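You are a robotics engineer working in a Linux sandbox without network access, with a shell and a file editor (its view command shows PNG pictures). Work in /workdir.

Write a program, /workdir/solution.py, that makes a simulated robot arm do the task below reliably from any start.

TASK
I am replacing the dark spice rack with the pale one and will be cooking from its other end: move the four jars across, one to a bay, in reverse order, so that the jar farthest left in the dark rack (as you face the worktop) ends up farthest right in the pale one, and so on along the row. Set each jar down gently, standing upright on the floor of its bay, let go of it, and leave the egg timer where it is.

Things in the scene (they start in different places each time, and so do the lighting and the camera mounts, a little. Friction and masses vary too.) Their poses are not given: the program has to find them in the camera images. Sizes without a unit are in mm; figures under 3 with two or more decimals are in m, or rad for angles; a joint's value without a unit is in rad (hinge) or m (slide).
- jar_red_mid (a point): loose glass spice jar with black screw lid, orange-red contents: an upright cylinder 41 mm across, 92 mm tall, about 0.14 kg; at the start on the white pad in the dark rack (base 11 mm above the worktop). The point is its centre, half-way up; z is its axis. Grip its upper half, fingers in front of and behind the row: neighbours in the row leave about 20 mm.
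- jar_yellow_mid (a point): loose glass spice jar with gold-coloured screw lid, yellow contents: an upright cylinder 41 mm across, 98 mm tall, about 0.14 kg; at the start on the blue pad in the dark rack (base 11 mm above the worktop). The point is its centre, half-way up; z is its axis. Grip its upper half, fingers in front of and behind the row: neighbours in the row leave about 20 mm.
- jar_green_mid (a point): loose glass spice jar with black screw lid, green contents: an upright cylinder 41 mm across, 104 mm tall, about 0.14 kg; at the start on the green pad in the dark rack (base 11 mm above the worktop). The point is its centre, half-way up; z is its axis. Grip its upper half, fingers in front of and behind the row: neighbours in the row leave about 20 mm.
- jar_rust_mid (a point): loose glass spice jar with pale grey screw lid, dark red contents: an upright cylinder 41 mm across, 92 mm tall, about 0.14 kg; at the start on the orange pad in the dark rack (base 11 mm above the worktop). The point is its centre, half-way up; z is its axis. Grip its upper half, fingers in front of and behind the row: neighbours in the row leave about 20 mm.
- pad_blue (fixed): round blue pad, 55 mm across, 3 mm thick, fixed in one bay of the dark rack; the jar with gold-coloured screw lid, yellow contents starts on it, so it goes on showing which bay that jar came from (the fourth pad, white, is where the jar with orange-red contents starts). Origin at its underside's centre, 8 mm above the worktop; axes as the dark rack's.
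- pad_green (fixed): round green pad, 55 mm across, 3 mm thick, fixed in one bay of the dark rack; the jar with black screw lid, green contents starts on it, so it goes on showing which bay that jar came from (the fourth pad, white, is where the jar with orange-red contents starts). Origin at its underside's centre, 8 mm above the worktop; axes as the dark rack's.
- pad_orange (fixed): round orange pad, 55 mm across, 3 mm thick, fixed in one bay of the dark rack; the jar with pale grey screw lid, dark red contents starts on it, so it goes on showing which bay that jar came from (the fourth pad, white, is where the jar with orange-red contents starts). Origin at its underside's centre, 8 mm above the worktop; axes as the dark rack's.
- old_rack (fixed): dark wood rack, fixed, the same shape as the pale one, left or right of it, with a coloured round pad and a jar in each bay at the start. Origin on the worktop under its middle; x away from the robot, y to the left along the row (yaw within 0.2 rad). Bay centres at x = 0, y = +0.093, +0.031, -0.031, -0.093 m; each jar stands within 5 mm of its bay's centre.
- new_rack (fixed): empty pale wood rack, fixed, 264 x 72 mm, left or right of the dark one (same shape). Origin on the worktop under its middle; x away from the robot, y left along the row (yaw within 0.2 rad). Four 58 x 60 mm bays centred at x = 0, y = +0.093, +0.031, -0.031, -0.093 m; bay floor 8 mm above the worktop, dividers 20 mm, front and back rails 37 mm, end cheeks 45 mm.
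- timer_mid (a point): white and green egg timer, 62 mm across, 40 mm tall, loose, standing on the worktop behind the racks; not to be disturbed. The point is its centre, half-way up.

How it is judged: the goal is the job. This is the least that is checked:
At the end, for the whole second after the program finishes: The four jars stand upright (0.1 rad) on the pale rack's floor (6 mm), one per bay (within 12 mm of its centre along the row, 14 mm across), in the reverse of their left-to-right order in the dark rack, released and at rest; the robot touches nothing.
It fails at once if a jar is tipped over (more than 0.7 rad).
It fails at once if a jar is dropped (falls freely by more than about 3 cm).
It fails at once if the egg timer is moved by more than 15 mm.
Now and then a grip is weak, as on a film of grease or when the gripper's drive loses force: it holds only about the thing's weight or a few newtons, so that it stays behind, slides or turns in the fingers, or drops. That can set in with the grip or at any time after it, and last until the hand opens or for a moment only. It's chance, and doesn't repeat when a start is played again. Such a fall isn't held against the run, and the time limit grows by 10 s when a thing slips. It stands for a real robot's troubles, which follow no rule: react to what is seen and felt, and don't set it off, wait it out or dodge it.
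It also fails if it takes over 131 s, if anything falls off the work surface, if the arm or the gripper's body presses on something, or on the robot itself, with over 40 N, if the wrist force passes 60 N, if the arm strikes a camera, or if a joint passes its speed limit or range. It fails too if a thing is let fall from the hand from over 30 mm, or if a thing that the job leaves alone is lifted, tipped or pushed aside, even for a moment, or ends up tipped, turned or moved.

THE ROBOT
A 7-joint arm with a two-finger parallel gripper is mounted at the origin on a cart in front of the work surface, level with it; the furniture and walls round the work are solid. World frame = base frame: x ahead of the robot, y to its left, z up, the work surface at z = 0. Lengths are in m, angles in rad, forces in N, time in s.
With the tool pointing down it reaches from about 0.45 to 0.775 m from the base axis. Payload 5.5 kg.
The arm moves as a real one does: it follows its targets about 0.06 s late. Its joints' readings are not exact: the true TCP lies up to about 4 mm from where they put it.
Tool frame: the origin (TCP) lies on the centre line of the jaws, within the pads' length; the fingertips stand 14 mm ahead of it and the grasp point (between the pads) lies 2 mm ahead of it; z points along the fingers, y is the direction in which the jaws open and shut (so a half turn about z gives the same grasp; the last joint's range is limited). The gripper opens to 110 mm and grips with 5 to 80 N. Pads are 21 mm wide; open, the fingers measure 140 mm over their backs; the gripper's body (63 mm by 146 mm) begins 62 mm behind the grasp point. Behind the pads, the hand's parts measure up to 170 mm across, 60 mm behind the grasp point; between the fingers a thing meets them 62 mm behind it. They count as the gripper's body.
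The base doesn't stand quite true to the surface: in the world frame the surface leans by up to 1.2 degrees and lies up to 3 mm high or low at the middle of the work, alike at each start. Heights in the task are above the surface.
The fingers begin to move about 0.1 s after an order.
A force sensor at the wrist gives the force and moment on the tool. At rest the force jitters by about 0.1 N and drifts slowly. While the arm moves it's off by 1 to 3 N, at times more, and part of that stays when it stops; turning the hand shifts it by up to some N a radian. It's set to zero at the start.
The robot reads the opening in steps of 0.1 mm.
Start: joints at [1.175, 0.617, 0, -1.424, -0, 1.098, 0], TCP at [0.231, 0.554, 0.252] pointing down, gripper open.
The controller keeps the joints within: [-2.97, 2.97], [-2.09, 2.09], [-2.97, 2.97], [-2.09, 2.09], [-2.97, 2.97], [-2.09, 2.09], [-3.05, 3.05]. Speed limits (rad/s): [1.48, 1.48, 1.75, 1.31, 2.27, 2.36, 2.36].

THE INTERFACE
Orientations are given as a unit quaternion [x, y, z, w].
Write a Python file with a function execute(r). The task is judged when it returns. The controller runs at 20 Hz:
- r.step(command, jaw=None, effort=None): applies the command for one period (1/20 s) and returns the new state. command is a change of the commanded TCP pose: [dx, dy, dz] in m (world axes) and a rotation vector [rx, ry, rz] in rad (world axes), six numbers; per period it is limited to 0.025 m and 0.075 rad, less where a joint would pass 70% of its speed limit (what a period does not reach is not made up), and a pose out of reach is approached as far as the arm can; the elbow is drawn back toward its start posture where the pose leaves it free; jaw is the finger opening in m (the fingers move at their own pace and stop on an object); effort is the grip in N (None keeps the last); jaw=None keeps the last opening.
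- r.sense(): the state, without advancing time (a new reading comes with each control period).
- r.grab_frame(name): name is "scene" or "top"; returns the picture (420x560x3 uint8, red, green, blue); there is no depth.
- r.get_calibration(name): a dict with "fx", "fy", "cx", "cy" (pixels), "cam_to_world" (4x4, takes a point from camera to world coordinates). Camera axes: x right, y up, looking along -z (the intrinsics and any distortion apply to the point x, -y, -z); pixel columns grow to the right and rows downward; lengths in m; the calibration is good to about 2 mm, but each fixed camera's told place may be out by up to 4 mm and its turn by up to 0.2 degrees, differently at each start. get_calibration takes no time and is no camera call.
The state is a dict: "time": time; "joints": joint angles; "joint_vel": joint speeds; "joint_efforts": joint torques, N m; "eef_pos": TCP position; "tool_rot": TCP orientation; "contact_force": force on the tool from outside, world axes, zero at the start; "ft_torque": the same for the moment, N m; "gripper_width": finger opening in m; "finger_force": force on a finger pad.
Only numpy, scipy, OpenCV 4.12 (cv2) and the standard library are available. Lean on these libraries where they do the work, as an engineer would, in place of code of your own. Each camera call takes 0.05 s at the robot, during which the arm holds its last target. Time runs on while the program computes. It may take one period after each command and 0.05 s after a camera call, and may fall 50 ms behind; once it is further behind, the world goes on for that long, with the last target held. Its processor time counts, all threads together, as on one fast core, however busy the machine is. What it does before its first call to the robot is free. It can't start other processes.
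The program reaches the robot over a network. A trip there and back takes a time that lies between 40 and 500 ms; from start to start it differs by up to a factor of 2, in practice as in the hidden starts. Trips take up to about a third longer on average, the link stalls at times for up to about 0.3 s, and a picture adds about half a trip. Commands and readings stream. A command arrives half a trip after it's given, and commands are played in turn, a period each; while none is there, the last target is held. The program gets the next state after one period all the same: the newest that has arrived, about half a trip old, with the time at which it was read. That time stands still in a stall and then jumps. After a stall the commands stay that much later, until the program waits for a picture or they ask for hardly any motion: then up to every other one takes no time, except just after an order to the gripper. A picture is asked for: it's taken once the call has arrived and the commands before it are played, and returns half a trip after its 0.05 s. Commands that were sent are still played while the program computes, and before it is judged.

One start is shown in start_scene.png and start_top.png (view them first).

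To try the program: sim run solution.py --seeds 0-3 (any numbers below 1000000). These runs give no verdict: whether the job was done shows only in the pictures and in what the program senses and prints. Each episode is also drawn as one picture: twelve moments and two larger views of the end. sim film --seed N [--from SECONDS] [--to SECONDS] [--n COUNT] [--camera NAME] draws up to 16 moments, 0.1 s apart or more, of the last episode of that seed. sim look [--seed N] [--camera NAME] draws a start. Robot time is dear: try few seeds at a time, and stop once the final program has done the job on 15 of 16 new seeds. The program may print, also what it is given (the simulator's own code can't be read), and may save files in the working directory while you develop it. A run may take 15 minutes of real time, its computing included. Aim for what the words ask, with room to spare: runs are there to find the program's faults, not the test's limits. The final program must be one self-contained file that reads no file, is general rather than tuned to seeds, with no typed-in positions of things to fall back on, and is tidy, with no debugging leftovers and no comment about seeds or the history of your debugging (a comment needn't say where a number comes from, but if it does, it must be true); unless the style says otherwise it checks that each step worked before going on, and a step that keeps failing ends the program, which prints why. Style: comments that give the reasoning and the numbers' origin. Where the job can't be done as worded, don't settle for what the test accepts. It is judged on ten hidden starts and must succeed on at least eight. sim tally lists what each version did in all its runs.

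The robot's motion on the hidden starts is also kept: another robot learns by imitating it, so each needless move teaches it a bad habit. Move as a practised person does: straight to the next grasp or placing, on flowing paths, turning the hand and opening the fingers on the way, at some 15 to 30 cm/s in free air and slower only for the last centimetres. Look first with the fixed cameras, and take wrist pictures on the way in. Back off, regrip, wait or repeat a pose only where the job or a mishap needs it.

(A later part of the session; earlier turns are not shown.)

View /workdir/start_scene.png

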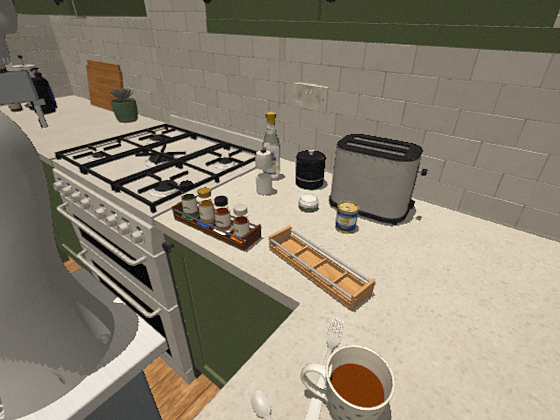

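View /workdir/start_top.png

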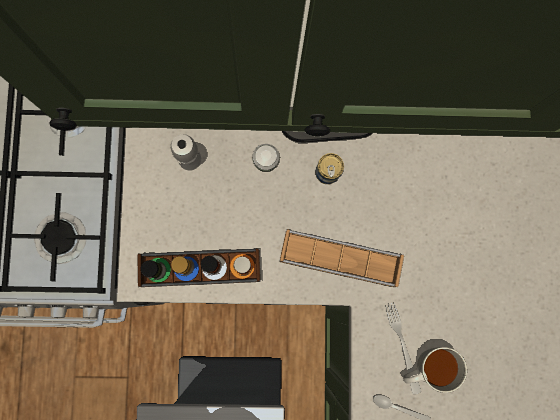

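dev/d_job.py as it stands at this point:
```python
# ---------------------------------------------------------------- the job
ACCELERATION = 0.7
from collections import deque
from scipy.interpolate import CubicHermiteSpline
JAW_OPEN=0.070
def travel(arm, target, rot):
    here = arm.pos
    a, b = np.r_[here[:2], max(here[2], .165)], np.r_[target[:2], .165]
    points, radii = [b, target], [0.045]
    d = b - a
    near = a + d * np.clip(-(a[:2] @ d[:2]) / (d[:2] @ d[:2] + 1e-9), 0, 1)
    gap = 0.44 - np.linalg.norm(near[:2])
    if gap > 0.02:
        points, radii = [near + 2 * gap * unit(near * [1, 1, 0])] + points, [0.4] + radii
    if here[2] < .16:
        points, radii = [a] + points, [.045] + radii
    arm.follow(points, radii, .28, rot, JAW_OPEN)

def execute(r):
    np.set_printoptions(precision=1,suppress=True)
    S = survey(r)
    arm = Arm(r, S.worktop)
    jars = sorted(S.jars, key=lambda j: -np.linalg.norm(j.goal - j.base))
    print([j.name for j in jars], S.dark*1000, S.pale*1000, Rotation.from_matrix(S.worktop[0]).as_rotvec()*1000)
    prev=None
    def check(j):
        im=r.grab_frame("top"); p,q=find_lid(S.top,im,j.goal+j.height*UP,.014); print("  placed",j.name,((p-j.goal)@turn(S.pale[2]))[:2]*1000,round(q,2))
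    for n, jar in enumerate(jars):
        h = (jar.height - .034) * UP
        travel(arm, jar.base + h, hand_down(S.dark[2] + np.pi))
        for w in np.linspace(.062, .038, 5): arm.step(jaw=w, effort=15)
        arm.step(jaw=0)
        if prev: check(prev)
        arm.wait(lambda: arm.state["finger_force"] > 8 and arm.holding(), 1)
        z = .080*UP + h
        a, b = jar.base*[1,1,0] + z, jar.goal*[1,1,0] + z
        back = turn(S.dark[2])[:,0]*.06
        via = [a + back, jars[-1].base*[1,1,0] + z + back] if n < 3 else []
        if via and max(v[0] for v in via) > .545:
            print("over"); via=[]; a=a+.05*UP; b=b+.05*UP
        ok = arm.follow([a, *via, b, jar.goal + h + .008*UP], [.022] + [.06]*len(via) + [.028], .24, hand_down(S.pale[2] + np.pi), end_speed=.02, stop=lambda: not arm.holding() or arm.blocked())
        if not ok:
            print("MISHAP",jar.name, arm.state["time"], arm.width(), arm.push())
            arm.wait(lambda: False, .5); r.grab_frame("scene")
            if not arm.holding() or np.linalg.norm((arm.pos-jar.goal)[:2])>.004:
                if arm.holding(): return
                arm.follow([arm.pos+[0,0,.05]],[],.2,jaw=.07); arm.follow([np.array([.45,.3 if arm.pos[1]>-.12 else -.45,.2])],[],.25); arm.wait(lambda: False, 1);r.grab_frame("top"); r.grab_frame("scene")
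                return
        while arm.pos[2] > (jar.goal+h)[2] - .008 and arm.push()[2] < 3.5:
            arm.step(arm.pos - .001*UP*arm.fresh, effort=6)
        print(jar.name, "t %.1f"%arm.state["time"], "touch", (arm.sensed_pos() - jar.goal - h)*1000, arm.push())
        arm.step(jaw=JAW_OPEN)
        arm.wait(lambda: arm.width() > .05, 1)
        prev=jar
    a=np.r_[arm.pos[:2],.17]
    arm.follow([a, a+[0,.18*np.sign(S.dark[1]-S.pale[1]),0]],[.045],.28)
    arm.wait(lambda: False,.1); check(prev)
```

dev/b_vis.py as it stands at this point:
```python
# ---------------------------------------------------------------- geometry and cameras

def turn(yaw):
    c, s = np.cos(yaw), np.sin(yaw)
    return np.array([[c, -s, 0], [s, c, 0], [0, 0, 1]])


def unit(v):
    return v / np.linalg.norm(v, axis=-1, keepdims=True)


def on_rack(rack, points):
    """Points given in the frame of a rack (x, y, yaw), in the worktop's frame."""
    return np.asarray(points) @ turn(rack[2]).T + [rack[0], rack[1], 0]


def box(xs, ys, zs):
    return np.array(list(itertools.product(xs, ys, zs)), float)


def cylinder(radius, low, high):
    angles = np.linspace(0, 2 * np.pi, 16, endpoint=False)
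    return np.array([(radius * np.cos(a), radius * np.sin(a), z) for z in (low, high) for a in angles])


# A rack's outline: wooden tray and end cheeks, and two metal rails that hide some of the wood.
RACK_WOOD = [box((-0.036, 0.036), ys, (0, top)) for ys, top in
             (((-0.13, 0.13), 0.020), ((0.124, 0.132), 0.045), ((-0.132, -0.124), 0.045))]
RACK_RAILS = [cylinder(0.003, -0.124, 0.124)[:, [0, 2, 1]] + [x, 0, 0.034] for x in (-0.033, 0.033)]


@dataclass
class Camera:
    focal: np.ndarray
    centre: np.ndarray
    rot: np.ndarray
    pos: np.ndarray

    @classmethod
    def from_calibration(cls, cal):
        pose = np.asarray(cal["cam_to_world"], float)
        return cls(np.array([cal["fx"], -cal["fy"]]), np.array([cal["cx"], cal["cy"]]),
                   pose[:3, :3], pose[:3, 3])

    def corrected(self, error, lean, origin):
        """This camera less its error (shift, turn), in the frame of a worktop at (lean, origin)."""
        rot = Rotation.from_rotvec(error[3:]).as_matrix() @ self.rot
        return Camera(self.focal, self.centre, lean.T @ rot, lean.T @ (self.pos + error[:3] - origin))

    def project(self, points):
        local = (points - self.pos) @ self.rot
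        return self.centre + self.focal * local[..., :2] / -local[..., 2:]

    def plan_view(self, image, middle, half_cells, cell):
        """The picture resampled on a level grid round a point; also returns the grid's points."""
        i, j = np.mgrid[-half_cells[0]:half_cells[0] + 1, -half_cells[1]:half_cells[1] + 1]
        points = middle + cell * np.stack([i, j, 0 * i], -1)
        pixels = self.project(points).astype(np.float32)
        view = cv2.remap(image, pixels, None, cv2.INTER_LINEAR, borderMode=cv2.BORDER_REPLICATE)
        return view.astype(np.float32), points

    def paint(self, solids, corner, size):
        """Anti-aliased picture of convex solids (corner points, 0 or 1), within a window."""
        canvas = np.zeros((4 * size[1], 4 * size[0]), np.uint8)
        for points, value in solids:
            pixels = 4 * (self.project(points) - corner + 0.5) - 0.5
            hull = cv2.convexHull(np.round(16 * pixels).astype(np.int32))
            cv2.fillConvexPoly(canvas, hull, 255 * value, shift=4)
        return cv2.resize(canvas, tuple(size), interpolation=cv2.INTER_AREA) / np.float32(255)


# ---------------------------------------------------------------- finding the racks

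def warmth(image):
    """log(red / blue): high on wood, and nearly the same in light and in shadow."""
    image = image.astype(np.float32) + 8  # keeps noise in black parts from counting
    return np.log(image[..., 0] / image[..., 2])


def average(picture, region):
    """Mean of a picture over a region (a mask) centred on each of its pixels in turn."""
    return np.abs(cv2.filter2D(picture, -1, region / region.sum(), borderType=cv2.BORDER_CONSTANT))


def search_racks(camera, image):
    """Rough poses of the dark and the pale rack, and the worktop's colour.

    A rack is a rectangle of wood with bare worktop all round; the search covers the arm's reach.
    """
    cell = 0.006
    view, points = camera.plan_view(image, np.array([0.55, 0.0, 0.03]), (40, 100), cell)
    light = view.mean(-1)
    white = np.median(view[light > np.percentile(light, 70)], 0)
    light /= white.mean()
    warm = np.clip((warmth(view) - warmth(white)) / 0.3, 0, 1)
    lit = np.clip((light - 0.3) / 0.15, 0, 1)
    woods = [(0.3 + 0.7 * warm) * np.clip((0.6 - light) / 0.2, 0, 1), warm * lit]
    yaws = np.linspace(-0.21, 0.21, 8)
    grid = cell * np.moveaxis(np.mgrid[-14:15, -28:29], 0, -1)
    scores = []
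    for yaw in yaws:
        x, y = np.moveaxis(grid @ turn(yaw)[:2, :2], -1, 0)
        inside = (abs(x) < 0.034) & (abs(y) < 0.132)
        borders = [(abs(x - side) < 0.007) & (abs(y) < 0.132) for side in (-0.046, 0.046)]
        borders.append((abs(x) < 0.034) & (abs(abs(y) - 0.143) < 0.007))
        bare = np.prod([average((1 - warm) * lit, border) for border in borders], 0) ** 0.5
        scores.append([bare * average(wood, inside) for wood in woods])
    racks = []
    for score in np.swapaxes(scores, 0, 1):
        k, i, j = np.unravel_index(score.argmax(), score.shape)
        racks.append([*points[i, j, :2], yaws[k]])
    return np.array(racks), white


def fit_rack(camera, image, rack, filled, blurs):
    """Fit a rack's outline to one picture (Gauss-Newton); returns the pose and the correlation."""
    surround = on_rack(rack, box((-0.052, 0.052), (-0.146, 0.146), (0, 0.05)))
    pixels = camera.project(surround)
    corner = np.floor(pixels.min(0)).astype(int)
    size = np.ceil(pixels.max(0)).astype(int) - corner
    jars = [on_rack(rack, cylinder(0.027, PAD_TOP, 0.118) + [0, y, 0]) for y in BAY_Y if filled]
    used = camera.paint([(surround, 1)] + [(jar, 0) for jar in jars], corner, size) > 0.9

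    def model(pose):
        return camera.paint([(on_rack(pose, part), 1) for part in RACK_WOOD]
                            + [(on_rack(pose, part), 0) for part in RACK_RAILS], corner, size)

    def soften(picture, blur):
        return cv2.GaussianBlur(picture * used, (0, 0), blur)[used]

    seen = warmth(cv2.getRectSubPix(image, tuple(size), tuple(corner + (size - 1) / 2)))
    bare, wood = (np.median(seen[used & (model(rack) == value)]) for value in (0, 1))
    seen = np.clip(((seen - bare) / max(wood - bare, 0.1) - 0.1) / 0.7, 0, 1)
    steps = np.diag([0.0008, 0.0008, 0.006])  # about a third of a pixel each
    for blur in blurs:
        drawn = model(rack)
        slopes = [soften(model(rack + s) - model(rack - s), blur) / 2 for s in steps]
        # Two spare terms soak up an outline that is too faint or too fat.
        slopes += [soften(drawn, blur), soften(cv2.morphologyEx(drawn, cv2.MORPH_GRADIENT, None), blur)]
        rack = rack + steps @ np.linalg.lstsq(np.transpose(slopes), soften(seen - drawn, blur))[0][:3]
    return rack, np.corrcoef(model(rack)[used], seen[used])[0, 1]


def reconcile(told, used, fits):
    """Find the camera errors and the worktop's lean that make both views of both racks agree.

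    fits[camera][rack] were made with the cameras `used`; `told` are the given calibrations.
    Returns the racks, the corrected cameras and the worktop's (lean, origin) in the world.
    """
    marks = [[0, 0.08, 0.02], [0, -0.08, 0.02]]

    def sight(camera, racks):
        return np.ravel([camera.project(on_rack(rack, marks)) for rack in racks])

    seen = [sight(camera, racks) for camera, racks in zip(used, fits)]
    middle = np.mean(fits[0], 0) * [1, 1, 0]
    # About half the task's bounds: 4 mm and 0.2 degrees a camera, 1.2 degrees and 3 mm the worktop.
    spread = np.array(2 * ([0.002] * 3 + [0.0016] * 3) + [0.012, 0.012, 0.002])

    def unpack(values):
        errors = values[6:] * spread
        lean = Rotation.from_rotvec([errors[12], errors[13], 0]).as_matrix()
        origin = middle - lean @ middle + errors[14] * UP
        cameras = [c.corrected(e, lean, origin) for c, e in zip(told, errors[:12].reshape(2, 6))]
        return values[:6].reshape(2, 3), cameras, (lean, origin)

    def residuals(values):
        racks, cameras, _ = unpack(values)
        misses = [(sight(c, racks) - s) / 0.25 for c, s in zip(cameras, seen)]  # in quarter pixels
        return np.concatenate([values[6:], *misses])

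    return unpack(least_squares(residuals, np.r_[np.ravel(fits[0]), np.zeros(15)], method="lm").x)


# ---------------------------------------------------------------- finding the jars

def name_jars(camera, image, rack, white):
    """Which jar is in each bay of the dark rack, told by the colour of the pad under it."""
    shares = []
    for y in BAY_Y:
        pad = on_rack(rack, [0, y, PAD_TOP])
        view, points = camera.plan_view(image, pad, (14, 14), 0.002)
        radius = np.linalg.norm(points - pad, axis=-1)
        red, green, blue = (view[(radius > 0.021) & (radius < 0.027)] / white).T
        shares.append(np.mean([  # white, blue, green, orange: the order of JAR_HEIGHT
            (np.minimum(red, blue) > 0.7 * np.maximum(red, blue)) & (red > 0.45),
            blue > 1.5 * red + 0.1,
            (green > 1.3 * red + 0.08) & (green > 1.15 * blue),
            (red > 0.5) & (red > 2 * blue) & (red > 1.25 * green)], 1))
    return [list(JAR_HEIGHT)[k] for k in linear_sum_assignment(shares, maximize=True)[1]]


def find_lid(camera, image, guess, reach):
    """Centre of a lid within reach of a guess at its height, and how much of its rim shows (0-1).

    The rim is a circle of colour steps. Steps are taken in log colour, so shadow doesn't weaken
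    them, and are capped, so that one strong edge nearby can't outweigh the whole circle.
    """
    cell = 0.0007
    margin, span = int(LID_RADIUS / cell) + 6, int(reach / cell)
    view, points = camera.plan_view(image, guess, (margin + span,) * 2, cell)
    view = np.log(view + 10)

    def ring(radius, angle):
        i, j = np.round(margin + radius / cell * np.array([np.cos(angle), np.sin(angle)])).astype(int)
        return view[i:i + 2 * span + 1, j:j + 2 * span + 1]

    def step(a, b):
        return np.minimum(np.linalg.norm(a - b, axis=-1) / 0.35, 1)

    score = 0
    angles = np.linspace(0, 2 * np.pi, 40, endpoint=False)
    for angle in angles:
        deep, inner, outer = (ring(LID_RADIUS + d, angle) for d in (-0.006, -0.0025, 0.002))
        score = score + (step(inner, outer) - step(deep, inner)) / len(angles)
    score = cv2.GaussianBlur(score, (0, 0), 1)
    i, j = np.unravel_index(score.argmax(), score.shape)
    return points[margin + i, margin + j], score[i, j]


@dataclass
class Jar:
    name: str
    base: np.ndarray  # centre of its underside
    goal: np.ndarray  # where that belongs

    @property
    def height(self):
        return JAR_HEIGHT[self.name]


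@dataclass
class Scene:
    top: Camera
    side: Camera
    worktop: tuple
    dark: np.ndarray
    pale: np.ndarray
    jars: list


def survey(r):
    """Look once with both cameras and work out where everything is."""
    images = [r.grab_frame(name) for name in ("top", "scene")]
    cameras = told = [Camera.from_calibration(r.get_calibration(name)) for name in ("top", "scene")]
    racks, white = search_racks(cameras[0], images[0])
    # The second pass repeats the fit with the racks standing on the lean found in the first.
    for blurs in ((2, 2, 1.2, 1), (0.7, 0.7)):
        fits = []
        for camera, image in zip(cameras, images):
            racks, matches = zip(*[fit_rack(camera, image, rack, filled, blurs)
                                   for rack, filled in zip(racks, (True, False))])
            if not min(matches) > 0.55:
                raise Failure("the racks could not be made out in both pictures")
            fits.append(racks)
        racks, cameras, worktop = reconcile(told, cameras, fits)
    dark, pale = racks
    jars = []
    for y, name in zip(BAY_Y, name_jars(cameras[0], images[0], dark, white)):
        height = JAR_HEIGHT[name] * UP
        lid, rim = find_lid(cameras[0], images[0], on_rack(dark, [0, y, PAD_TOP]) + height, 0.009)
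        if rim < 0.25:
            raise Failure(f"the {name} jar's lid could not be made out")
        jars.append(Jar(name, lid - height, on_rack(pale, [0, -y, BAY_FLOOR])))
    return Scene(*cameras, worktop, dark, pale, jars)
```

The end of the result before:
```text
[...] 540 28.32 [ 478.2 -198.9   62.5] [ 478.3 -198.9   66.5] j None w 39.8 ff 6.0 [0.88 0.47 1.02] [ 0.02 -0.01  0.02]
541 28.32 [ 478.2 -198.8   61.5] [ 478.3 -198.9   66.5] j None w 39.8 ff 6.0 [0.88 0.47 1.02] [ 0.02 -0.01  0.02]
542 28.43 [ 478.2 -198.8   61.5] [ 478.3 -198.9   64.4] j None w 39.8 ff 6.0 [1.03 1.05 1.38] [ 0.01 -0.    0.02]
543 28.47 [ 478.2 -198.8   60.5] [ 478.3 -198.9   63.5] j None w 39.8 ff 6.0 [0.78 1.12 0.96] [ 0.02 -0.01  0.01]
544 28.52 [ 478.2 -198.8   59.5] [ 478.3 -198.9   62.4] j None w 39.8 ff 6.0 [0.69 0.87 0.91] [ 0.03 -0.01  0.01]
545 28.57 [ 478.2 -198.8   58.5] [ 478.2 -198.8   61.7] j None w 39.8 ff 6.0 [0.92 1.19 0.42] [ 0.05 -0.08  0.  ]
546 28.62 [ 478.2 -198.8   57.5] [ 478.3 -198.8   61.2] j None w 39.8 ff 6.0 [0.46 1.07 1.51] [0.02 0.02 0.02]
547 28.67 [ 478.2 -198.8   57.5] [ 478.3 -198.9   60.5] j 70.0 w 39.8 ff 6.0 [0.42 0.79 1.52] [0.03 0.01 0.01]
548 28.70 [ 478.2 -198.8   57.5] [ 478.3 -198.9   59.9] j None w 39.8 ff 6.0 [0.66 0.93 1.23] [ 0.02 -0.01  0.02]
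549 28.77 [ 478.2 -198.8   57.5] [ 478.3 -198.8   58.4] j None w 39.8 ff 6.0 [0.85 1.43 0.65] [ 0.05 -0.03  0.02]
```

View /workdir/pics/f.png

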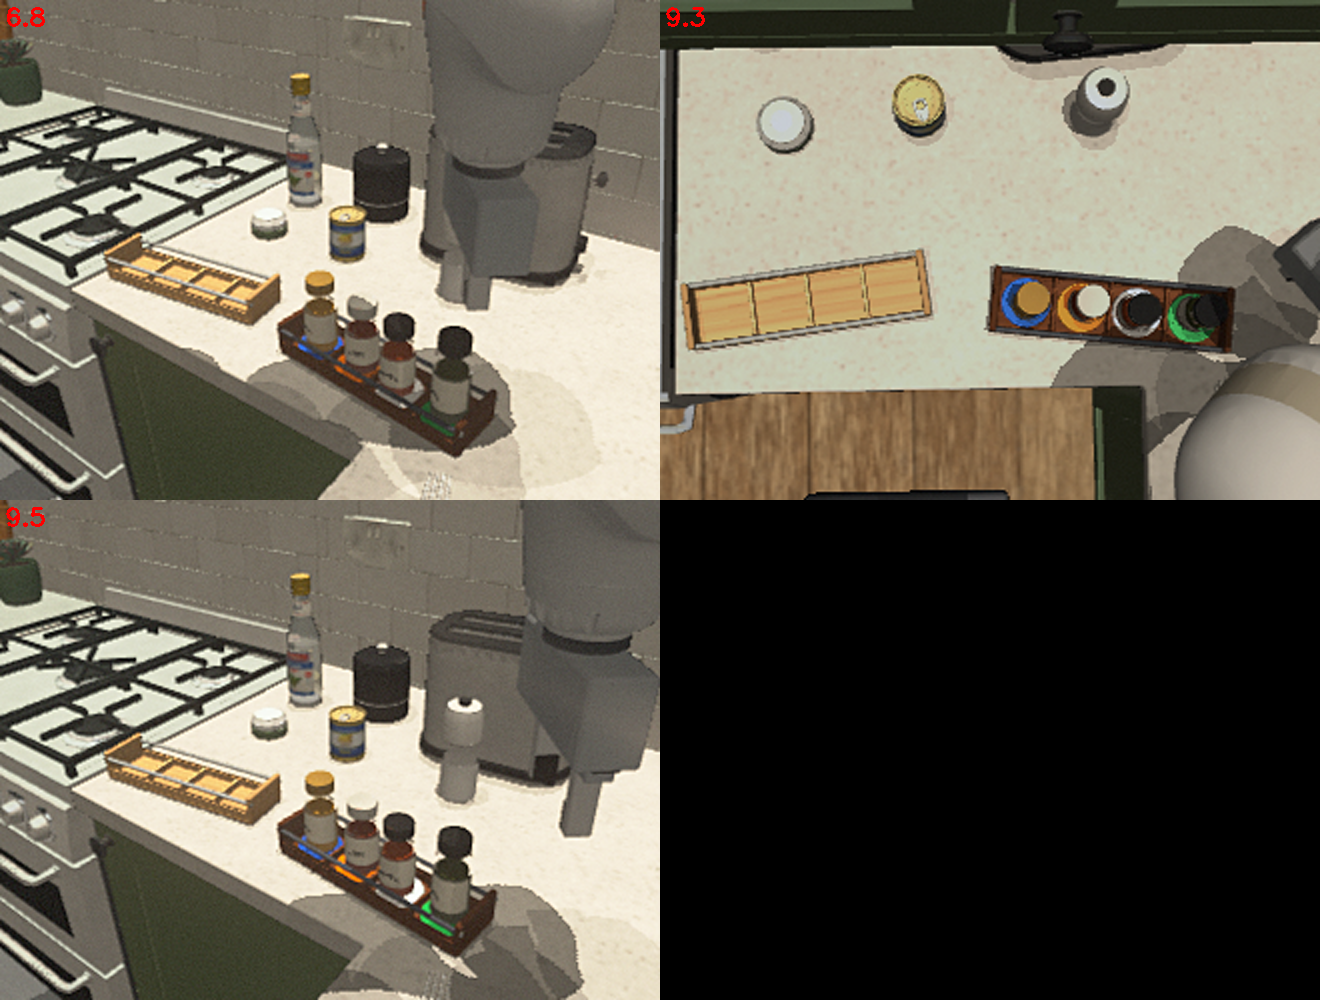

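```bash
cd /workdir; cat > dev/ff.py <<'E'
import pickle,sys,glob,numpy as np,itertools
for f in ([f'data/run_{t}.pkl' for t in sys.argv[1:]] or sorted(glob.glob('data/run_*.pkl'))):
    L=pickle.load(open(f,'rb')); out=[]
    key=lambda r:(round(r[3]['finger_force']),round(r[3]['gripper_width']*1000,1)) if r[3]['finger_force']>0 else None
    for k,g in itertools.groupby(L['rows'],key):
        g=list(g); out.append('\n     ' if k is None else '%.1fs:%dN/%.1f(x%d)'%(g[0][3]['time'],*k,len(g)))
    print(f[9:14],' '.join(out))
E
python3 dev/ff.py
```

```text
2975a 
      3.6s:1N/40.4(x1) 3.6s:15N/39.7(x76) 7.4s:6N/39.8(x7) 7.8s:6N/39.9(x7) 
      11.5s:15N/39.7(x63) 14.6s:6N/39.8(x8) 15.0s:6N/39.9(x4) 
      18.2s:15N/39.7(x55) 21.0s:8N/39.8(x1) 21.0s:15N/39.7(x1) 21.1s:6N/39.8(x8) 
      24.0s:15N/39.7(x42) 26.1s:6N/39.8(x15) 
     
2f809 
      3.6s:0N/48.9(x1) 
      3.7s:15N/39.7(x72) 7.3s:6N/39.8(x12) 
      11.2s:15N/39.7(x57) 14.0s:6N/39.8(x12) 
      17.5s:15N/39.7(x49) 19.9s:6N/39.8(x14) 
      23.2s:15N/39.7(x37) 25.0s:6N/39.8(x19) 
     
5ab68 
      5.6s:15N/39.7(x79) 9.5s:6N/39.8(x13) 
      13.8s:15N/39.7(x70) 17.2s:6N/39.8(x11) 
      20.8s:15N/39.7(x59) 23.8s:6N/39.8(x13) 
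      27.0s:15N/39.7(x45) 29.2s:6N/39.8(x14) 
     
613b2 
      5.2s:0N/43.9(x1) 5.2s:15N/39.7(x70) 8.7s:6N/39.8(x8) 9.1s:6N/39.9(x4) 
      12.7s:15N/39.7(x61) 15.8s:6N/39.8(x8) 16.2s:6N/39.9(x4) 
      19.4s:15N/39.7(x52) 22.0s:6N/39.8(x5) 22.2s:6N/39.9(x12) 
      25.4s:15N/39.7(x39) 27.3s:6N/39.9(x14) 
     
83b4f 
      3.5s:0N/42.1(x1) 3.5s:15N/39.7(x83) 7.7s:6N/39.8(x17) 
      12.1s:15N/39.7(x69) 15.6s:6N/39.8(x14) 
      19.3s:15N/39.7(x63) 22.4s:6N/39.8(x17) 
      26.0s:15N/39.7(x45) 28.2s:6N/39.8(x16) 
     
8f3cf 
      3.6s:15N/39.7(x83) 7.7s:6N/39.8(x17) 8.6s:6N/39.9(x1) 
      12.1s:15N/39.7(x73) 15.8s:6N/39.8(x18) 
      19.7s:15N/39.7(x58) 22.6s:6N/39.8(x15) 
      25.8s:15N/39.7(x43) 27.9s:6N/39.8(x19) 
     
b69a7 
      5.2s:1N/42.9(x1) 5.3s:15N/39.7(x76) 9.1s:6N/39.8(x9) 
      12.8s:15N/39.7(x69) 16.3s:6N/39.8(x5) 16.5s:6N/39.9(x1) 16.6s:6N/39.8(x7) 
      20.0s:15N/39.7(x56) 22.8s:6N/39.8(x11) 
      25.7s:15N/39.7(x40) 27.7s:6N/39.8(x12) 
     
cd14d 
      5.1s:2N/48.9(x1) 5.1s:0N/45.0(x1) 5.2s:15N/39.7(x79) 9.2s:6N/39.8(x8) 9.6s:6N/39.9(x5) 
      13.2s:15N/39.7(x65) 16.4s:6N/39.9(x14) 
      20.1s:15N/39.7(x56) 22.9s:6N/39.8(x9) 23.3s:6N/39.9(x6) 
      26.1s:15N/39.7(x41) 28.1s:6N/39.9(x16) 
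     
e1f8e 
      3.6s:1N/46.3(x1) 3.7s:0N/40.4(x1) 3.7s:15N/39.7(x79) 7.7s:6N/39.8(x14) 8.4s:6N/39.9(x1) 
      11.9s:15N/39.7(x68) 15.3s:6N/39.8(x17) 
      19.2s:15N/39.7(x58) 22.1s:6N/39.8(x16) 
      25.4s:15N/39.7(x41) 27.5s:6N/39.8(x14) 
     
f49d8 
      5.2s:0N/45.0(x1) 
      5.3s:15N/39.7(x4) 5.5s:11N/39.8(x1) 5.6s:10N/39.8(x6) 5.9s:10N/39.7(x1) 5.9s:10N/39.4(x1)
```

```bash
cd /workdir; python3 - <<'E'
s=open('dev/d_job.py').read()
s=s[:s.index("        ok = arm.follow")]+'''        cnt=[0]; when=rng.integers(12,int(16+np.linalg.norm(a-b)/.012))
        def stop():
            cnt[0]+=1
            arm.open_now = when<=cnt[0]<when+7
            return cnt[0]>when+7
        orig=arm.r.step
        def st(c,jaw=None,effort=None): return orig(c,jaw=.046 if getattr(arm,"open_now",0) else jaw,effort=effort)
        arm.r.step=st
        arm.follow([a, *via, b, jar.goal + h + .008*UP], [.022] + [.06]*len(via) + [.028], .22, hand_down(S.pale[2] + np.pi), end_speed=.02, stop=stop)
        arm.r.step=orig
        print(jar.name,when,arm.pos*1000,arm.state["time"])
        arm.follow([np.r_[arm.pos[:2],.17],np.array([.42,.33,.2])],[.04],.28,jaw=.07); r.grab_frame("top"); r.grab_frame("scene"); prev=None
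rng=np.random.default_rng()
'''
open('dev/exp2.py','w').write(s)
E
cat dev/a_head.py dev/b_vis.py dev/c_arm.py dev/exp2.py dev/logw.py > dev/run.py; sim run dev/run.py --seeds 10-12
```

```text
seed 10: ran (32.13 s, 0.24 s of it while the program computed)
  peaks (forces smoothed over 0.04 s; joint_speed as a share of its limit): {'wrist_N': 7.34, 'joint_speed': 0.44}
  printed:
    ['rust', 'yellow', 'red', 'green'] [ 489.3   40.9 -142.6] [ 466.6 -300.8  136.1] [18.7 -1.   0. ]
    over
    rust 42 [ 485.  -257.9  188. ] 6.3333
    over
    yellow 37 [ 473.7 -270.9  194. ] 14.1417
    red 14 [528.4 -72.4 138. ] 20.9417
    green 25 [ 454.  -208.7   93.7] 27.625
    log a62e4
seed 11: ran (29.56 s, 0.22 s of it while the program computed)
  peaks (forces smoothed over 0.04 s; joint_speed as a share of its limit): {'wrist_N': 7.71, 'joint_speed': 0.42}
  printed:
    ['rust', 'red', 'green', 'yellow'] [ 441.8   50.7 -190. ] [ 442.4 -263.4 -148.3] [13.9  4.3  0. ]
    rust 31 [ 466.3 -145.4  138. ] 5.525
    red 25 [ 468.3 -131.4  138. ] 12.15
    green 21 [ 464.7 -144.4  150. ] 18.75
    yellow 18 [ 456.2 -171.5  105.3] 25.3583
    log bf6f5
seed 12: ran (33.58 s, 0.24 s of it while the program computed)
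  peaks (forces smoothed over 0.04 s; joint_speed as a share of its limit): {'wrist_N': 7.78, 'joint_speed': 0.43}
  printed:
    ['rust', 'green', 'yellow', 'red'] [ 456.3 -298.2 -132.9] [ 452.6   68.8 -157.1] [7.5 1.4 0. ]
    rust 13 [ 516.2 -321.7  138. ] 6.6417
    green 25 [ 513.1 -136.8  150. ] 15.2833
    yellow 16 [ 519.7 -180.   144. ] 22.4417
    red 21 [437.7 -21.5 113.6] 29.8417
    log e64e8
seed 10 drawn, picture: /workdir/pics/film_32_10.png
seed 11 drawn, picture: /workdir/pics/film_32_11.png
seed 12 drawn, picture: /workdir/pics/film_32_12.png
3 run
```

```bash
cd /workdir; mkdir -p data/drops; cp data/run_{a62e4,bf6f5,e64e8}.pkl data/drops/; cat > dev/fr2.py <<'E'
import pickle,sys,numpy as np,cv2
rows=[]
for t in sys.argv[1:]:
  L=pickle.load(open('data/drops/run_%s.pkl'%t,'rb'))
  for cam in ('top','scene'):
    ims=[cv2.resize((f[130:330,110:440] if n=='top' else f[150:350,110:440])[...,::-1],None,fx=1.5,fy=1.5,interpolation=cv2.INTER_CUBIC) for n,i,s,f in L['frames'][2:] if n==cam][:4]
    rows.append(np.hstack(ims))
cv2.imwrite('pics/f.png',np.vstack(rows))
E
python3 dev/fr2.py a62e4 bf6f5 e64e8
```

View /workdir/pics/f.png

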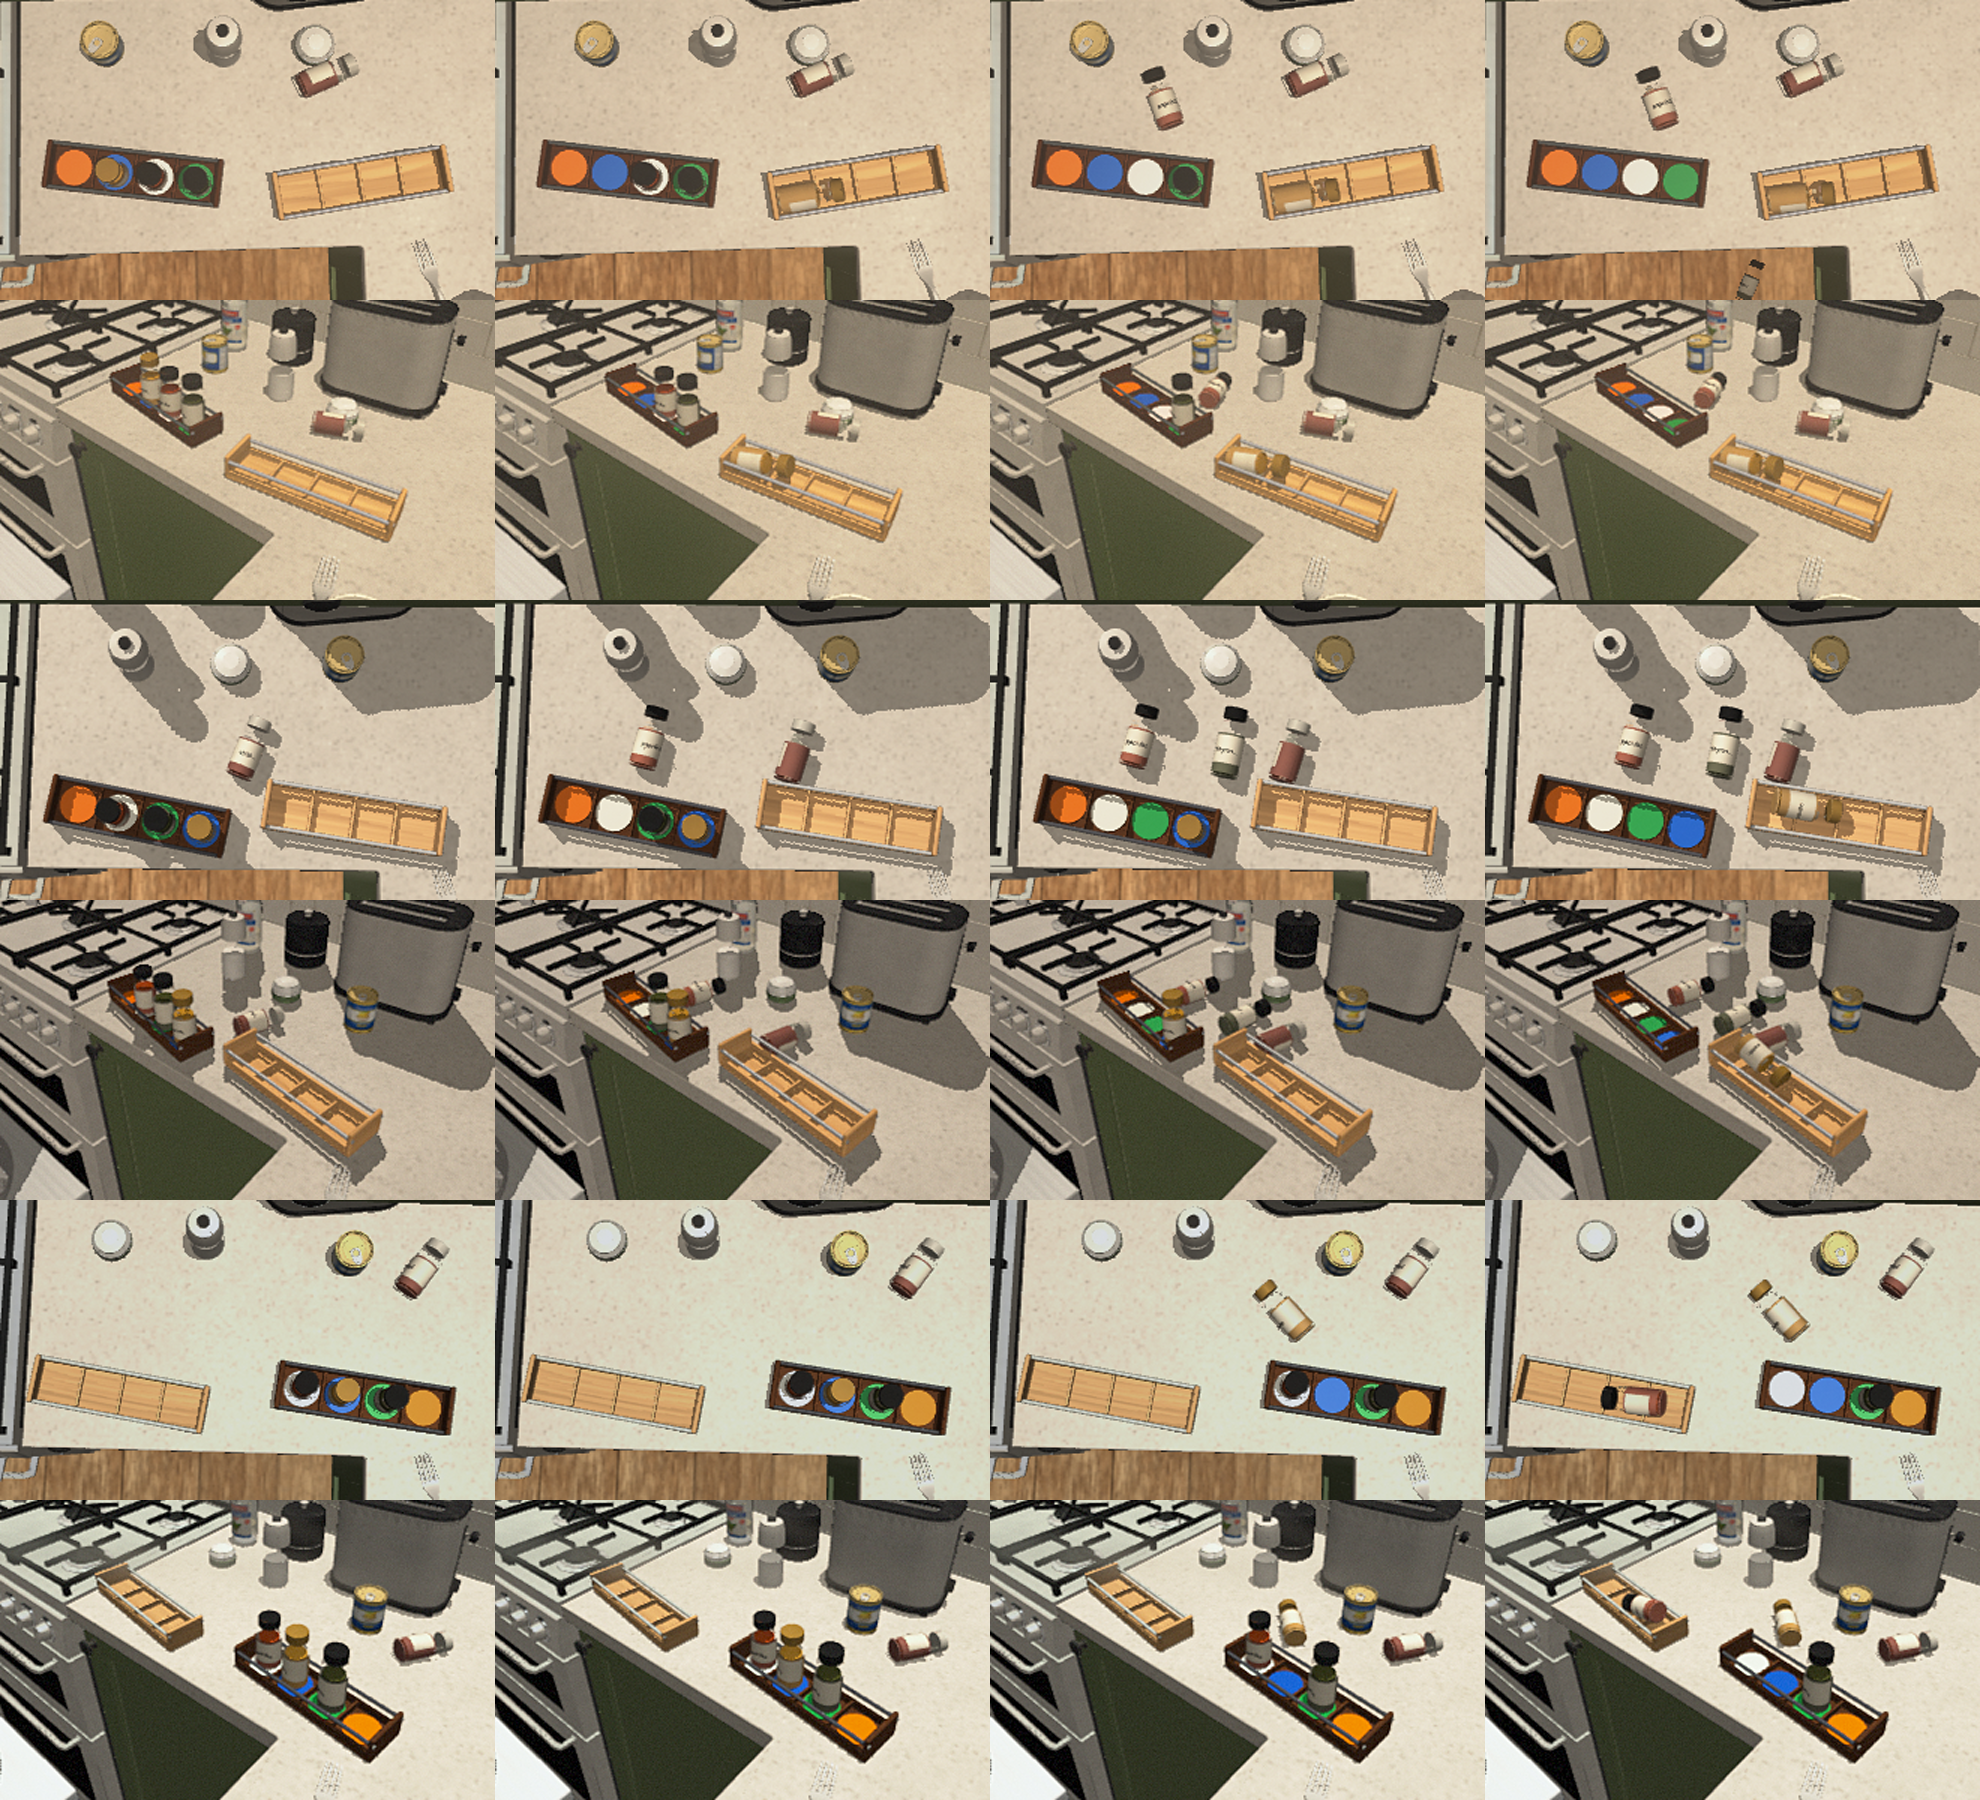

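```bash
cd /workdir; cat > dev/t8.py <<'E'
import pickle,glob
src=open('dev/a_head.py').read()+open('dev/b_vis.py').read()
class R:
    def __init__(s,L): s.L=L
    def grab_frame(s,n): return next(f[3] for f in s.L['frames'] if f[0]==n)
    def get_calibration(s,n): return s.L['cal'][n]
Ls=[pickle.load(open(f'data/run_{t}.pkl','rb')) for t in '2f809 613b2 2975a b69a7 8f3cf 5ab68 e1f8e 83b4f cd14d'.split()]
for name,a,b in [('base','',''),('z3','0.012, 0.012, 0.002]','0.012, 0.012, 0.004]'),('toponly','2 * ([0.002] * 3 + [0.0016] * 3)','[1e-5]*6+[.01]*6'),('px.5','/ 0.25 for','/ 0.5 for')]:
    exec(src.replace(a,b) if a else src); np.set_printoptions(precision=1,suppress=True,linewidth=200)
    out=[];zz=[]
    for L in Ls:
        S=survey(R(L)); jars=sorted(S.jars,key=lambda j:-np.linalg.norm(j.goal-j.base))
        rel=[L['rows'][i][3]['eef_pos'] for i in range(1,len(L['rows'])) if L['rows'][i][3]['finger_force']==0 and 4<L['rows'][i-1][3]['finger_force']<7]
        e=[]
        for j,p,f in zip(jars,rel,L['frames'][2:]):
            lid,_=find_lid(S.top,f[3],j.goal+j.height*UP,.014); e.append((lid-S.worktop[0].T@(p-S.worktop[1]))[:2])
        out.append(np.mean(e,0)*1000); zz.append((S.worktop[0]@[.46,-.12,0]+S.worktop[1])[2]*1000)
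    print(name,np.array(out).T,np.mean(out,0),np.std(out,0),np.array(zz))
E
python3 dev/t8.py
cat > dev/b2.py <<'E'
def frame_along(axis):
    """The shortest rotation that takes the vertical to an axis."""
    return Rotation.align_vectors([axis], [UP])[0]


def evidence(now, before, white, name):
    """Per pixel, from -1 to 1: does it look like the body, and like the lid, of a jar that wasn't there?"""
    now, before = (cv2.GaussianBlur(im.astype(np.float32), (0, 0), 0.6) + 10 for im in (now, before))
    change = np.log(now / before)
    darker = -change.mean(-1)
    tinted = np.clip((np.ptp(change, axis=-1) - 0.10) / 0.15, 0, 1)
    changed = np.clip((np.abs(change).max(-1) - 0.03) / 0.05, 0, 1)
    # A shadow darkens by up to about half and keeps the hue; it tells nothing either way.
    solid = np.maximum(tinted, np.clip(np.maximum(darker - 0.8, -darker - 0.02) / 0.06, 0, 1))
    body = changed * (1 + solid) - 1
    light, warm = now.mean(-1) / white.mean(), warmth(now) - warmth(white)
    fits = {"yellow": warm > 0.25, "rust": (abs(warm) < 0.2) & (light > 0.35)}.get(name, (light < 0.4) & (warm < 0.2))
    return body, np.where(fits, 2.5 * changed - 1, -1)


def locate(scene, images, jar):
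    """Pose of a jar that has fallen, from what has changed since the first pictures."""
    moved = [j for j in scene.jars if j is jar or j.placed]
    known = [cylinder(0.026, 0, j.height + 0.005) + j.start for j in moved]
    known += [cylinder(0.026, 0, j.height + 0.005) + j.base for j in moved if j is not jar]
    maps = []
    for camera, now, before in zip(scene.cameras, images, scene.pictures):
        free = 1 - camera.paint([(part, 1) for part in known], np.zeros(2), now.shape[1::-1])
        maps.append([m * free for m in evidence(now, before, scene.white, jar.name)])
    view, points = scene.cameras[0].plan_view(maps[0][0], SEARCH_MIDDLE, (40, 100), 0.006)
    blob = points.reshape(-1, 3)[cv2.GaussianBlur(np.maximum(view, 0), (0, 0), 3).argmax()]
    half = jar.height / 2
    parts = [cylinder(JAR_RADIUS, -half, half - 0.030), cylinder(LID_RADIUS, half - 0.014, half)]

    def pose(values):
        x, y, lowest, heading, tilt = values
        rot = Rotation.from_euler("yz", [tilt, heading])
        return np.array([x, y, lowest + half * abs(np.cos(tilt)) + JAR_RADIUS * np.sin(tilt)]), rot

    def misfit(values):
        centre, rot = pose(values)
        solids = [rot.apply(part) + centre for part in parts]
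        total = 0
        for camera, (body, lid) in zip(scene.cameras, maps):
            drawn = np.zeros(body.shape, np.uint8)
            for solid, m in zip(solids, (body, lid)):
                hull = cv2.convexHull(np.round(16 * camera.project(solid)).astype(np.int32))
                x, y, w, h = cv2.boundingRect(hull // 16)
                window = np.s_[max(y, 0):y + h + 1, max(x, 0):x + w + 1]
                cv2.fillConvexPoly(drawn, hull, 1, shift=4)
                total += (m[window] * (drawn[window] == 1)).sum()
                drawn[window] *= 2
        return -total

    bounds = [(blob[0] - 0.05, blob[0] + 0.05), (blob[1] - 0.05, blob[1] + 0.05), (0, 0.04), (-3.6, 3.6), (0, 2.1)]
    best = differential_evolution(misfit, bounds, popsize=12, maxiter=45, tol=0.005, polish=False, rng=0)
    centre, rot = pose(best.x)
    DBG.append((maps,[rot.apply(part) + centre for part in parts],best))
    return centre - half * rot.apply(UP), rot.apply(UP), -best.fun
E
cat > dev/t9.py <<'E'
import pickle,glob,time
from scipy.optimize import differential_evolution
exec(open('dev/a_head.py').read()+open('dev/b_vis.py').read()+open('dev/b2.py').read())
np.set_printoptions(precision=2,suppress=True,linewidth=200)
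SEARCH_MIDDLE=np.array([.55,0,.03]);DBG=[]
class R:
    def __init__(s,L): s.L=L
    def grab_frame(s,n): return next(f[3] for f in s.L['frames'] if f[0]==n)
    def get_calibration(s,n): return s.L['cal'][n]
tiles=[]
for t in 'a62e4 bf6f5 e64e8'.split():
    L=pickle.load(open(f'data/drops/run_{t}.pkl','rb')); S=survey(R(L)); S.cameras=[S.top,S.side]
    S.white=search_racks(S.top,L['frames'][0][3])[1]
    jars=sorted(S.jars,key=lambda j:-np.linalg.norm(j.goal-j.base))
    for j in jars: j.placed=False; j.start=j.base
    for k,j in enumerate(jars):
        S.pictures=[f[3] for f in L['frames'][2*k:2*k+2]]; ims=[f[3] for f in L['frames'][2*k+2:2*k+4]]
        t0=time.time(); b,a,q=locate(S,ims,j); maps,sol,best=DBG[-1]
        print(t,j.name,best.x*[1000,1000,1000,1,1],round(q),best.nfev,round(time.time()-t0,2))
        row=[]
        for c,im,m in zip(S.cameras,ims,maps):
            u,v=np.clip(c.project(b+a*.05).astype(int),40,[519,379]); sl=np.s_[v-40:v+40,u-40:u+40]
            for p in (im[sl][...,::-1],np.dstack([(m[1][sl]+1)*100,(m[0][sl]+1)*127,(m[0][sl]+1)*127]).astype(np.uint8)):
                p=cv2.resize(p,None,fx=3,fy=3,interpolation=0)
                for s in sol: cv2.polylines(p,[cv2.convexHull(((c.project(s)-[u-40,v-40]+.5)*3).astype(np.int32))],True,(0,0,255))
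                row.append(p)
        tiles.append(np.hstack(row))
cv2.imwrite('pics/f.png',np.vstack([np.hstack(tiles[i:i+2]) for i in range(0,12,2)]))
E
python3 dev/t9.py
```

View /workdir/pics/f.png

```text
base [[ 4.1  1.   4.3  0.7 -0.7  1.   4.6  2.3  3.6]
 [ 2.   2.1  1.9  1.6 -0.3  1.2  2.3  1.6  4.2]] [2.3 1.8] [1.8 1.1] [-0.5 -0.2 -1.1  0.2  0.3  0.6  0.1  0.1 -0.4]
z3 [[ 4.3  1.1  4.7  0.4 -0.8  0.8  4.7  2.3  3.7]
 [ 1.7  2.1  1.9  1.5 -0.4  1.2  2.4  1.6  4.3]] [2.4 1.8] [2.  1.2] [-1.1 -0.3 -2.   0.3  0.5  1.1  0.1  0.3 -0.7]
toponly [[ 4.9 -0.5  6.8  1.4 -1.1  1.1  3.4  0.6  7.2]
 [ 1.7  5.2 -0.4 -0.7  0.6  2.  -0.6  0.6  3.5]] [2.6 1.3] [2.9 1.9] [-0.6 -0.7 -0.3 -0.2 -0.4 -0.5 -0.2 -0.4 -1. ]
px.5 [[ 4.   1.2  4.5  0.5 -0.5  1.3  4.4  1.9  4.1]
 [ 1.9  2.3  1.5  1.4 -0.   1.6  1.6  1.3  4.6]] [2.4 1.8] [1.8 1.1] [-0.2 -0.1 -0.6  0.4  0.3  0.7  0.6  0.5 -0.2]
a62e4 rust [504.48 445.51   1.17  -2.09   1.17] 462 2760 1.08
a62e4 yellow [ 449.59 -230.05    2.3    -1.49    1.3 ] 873 2160 0.96
a62e4 red [600.85 -20.65   0.2    0.3    1.43] 333 2760 1.39
a62e4 green [ 360.   -160.16   39.74    0.99    0.04] -946 2760 1.01
bf6f5 rust [489.   450.43   1.31  -0.28   0.88] 625 2760 1.07
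bf6f5 red [ 523.63 -129.08    7.13   -0.81    1.45] 594 2760 1.01
bf6f5 green [415.32  -2.72   4.59   0.65   0.46] 187 2760 1.04
bf6f5 yellow [ 456.48 -216.93    6.08   -1.83    1.75] 1213 2760 1.12
e64e8 rust [488.26 437.66  38.89  -0.26   0.83] 480 2760 1.01
e64e8 green [260.25 398.38  26.21  -0.37   1.69] 366 2760 1.13
e64e8 yellow [ 558.78 -209.21    0.13    3.35    0.21] 229 2760 1.12
e64e8 red [443.36  20.74  13.15   1.52   1.62] 898 1860 0.83
```

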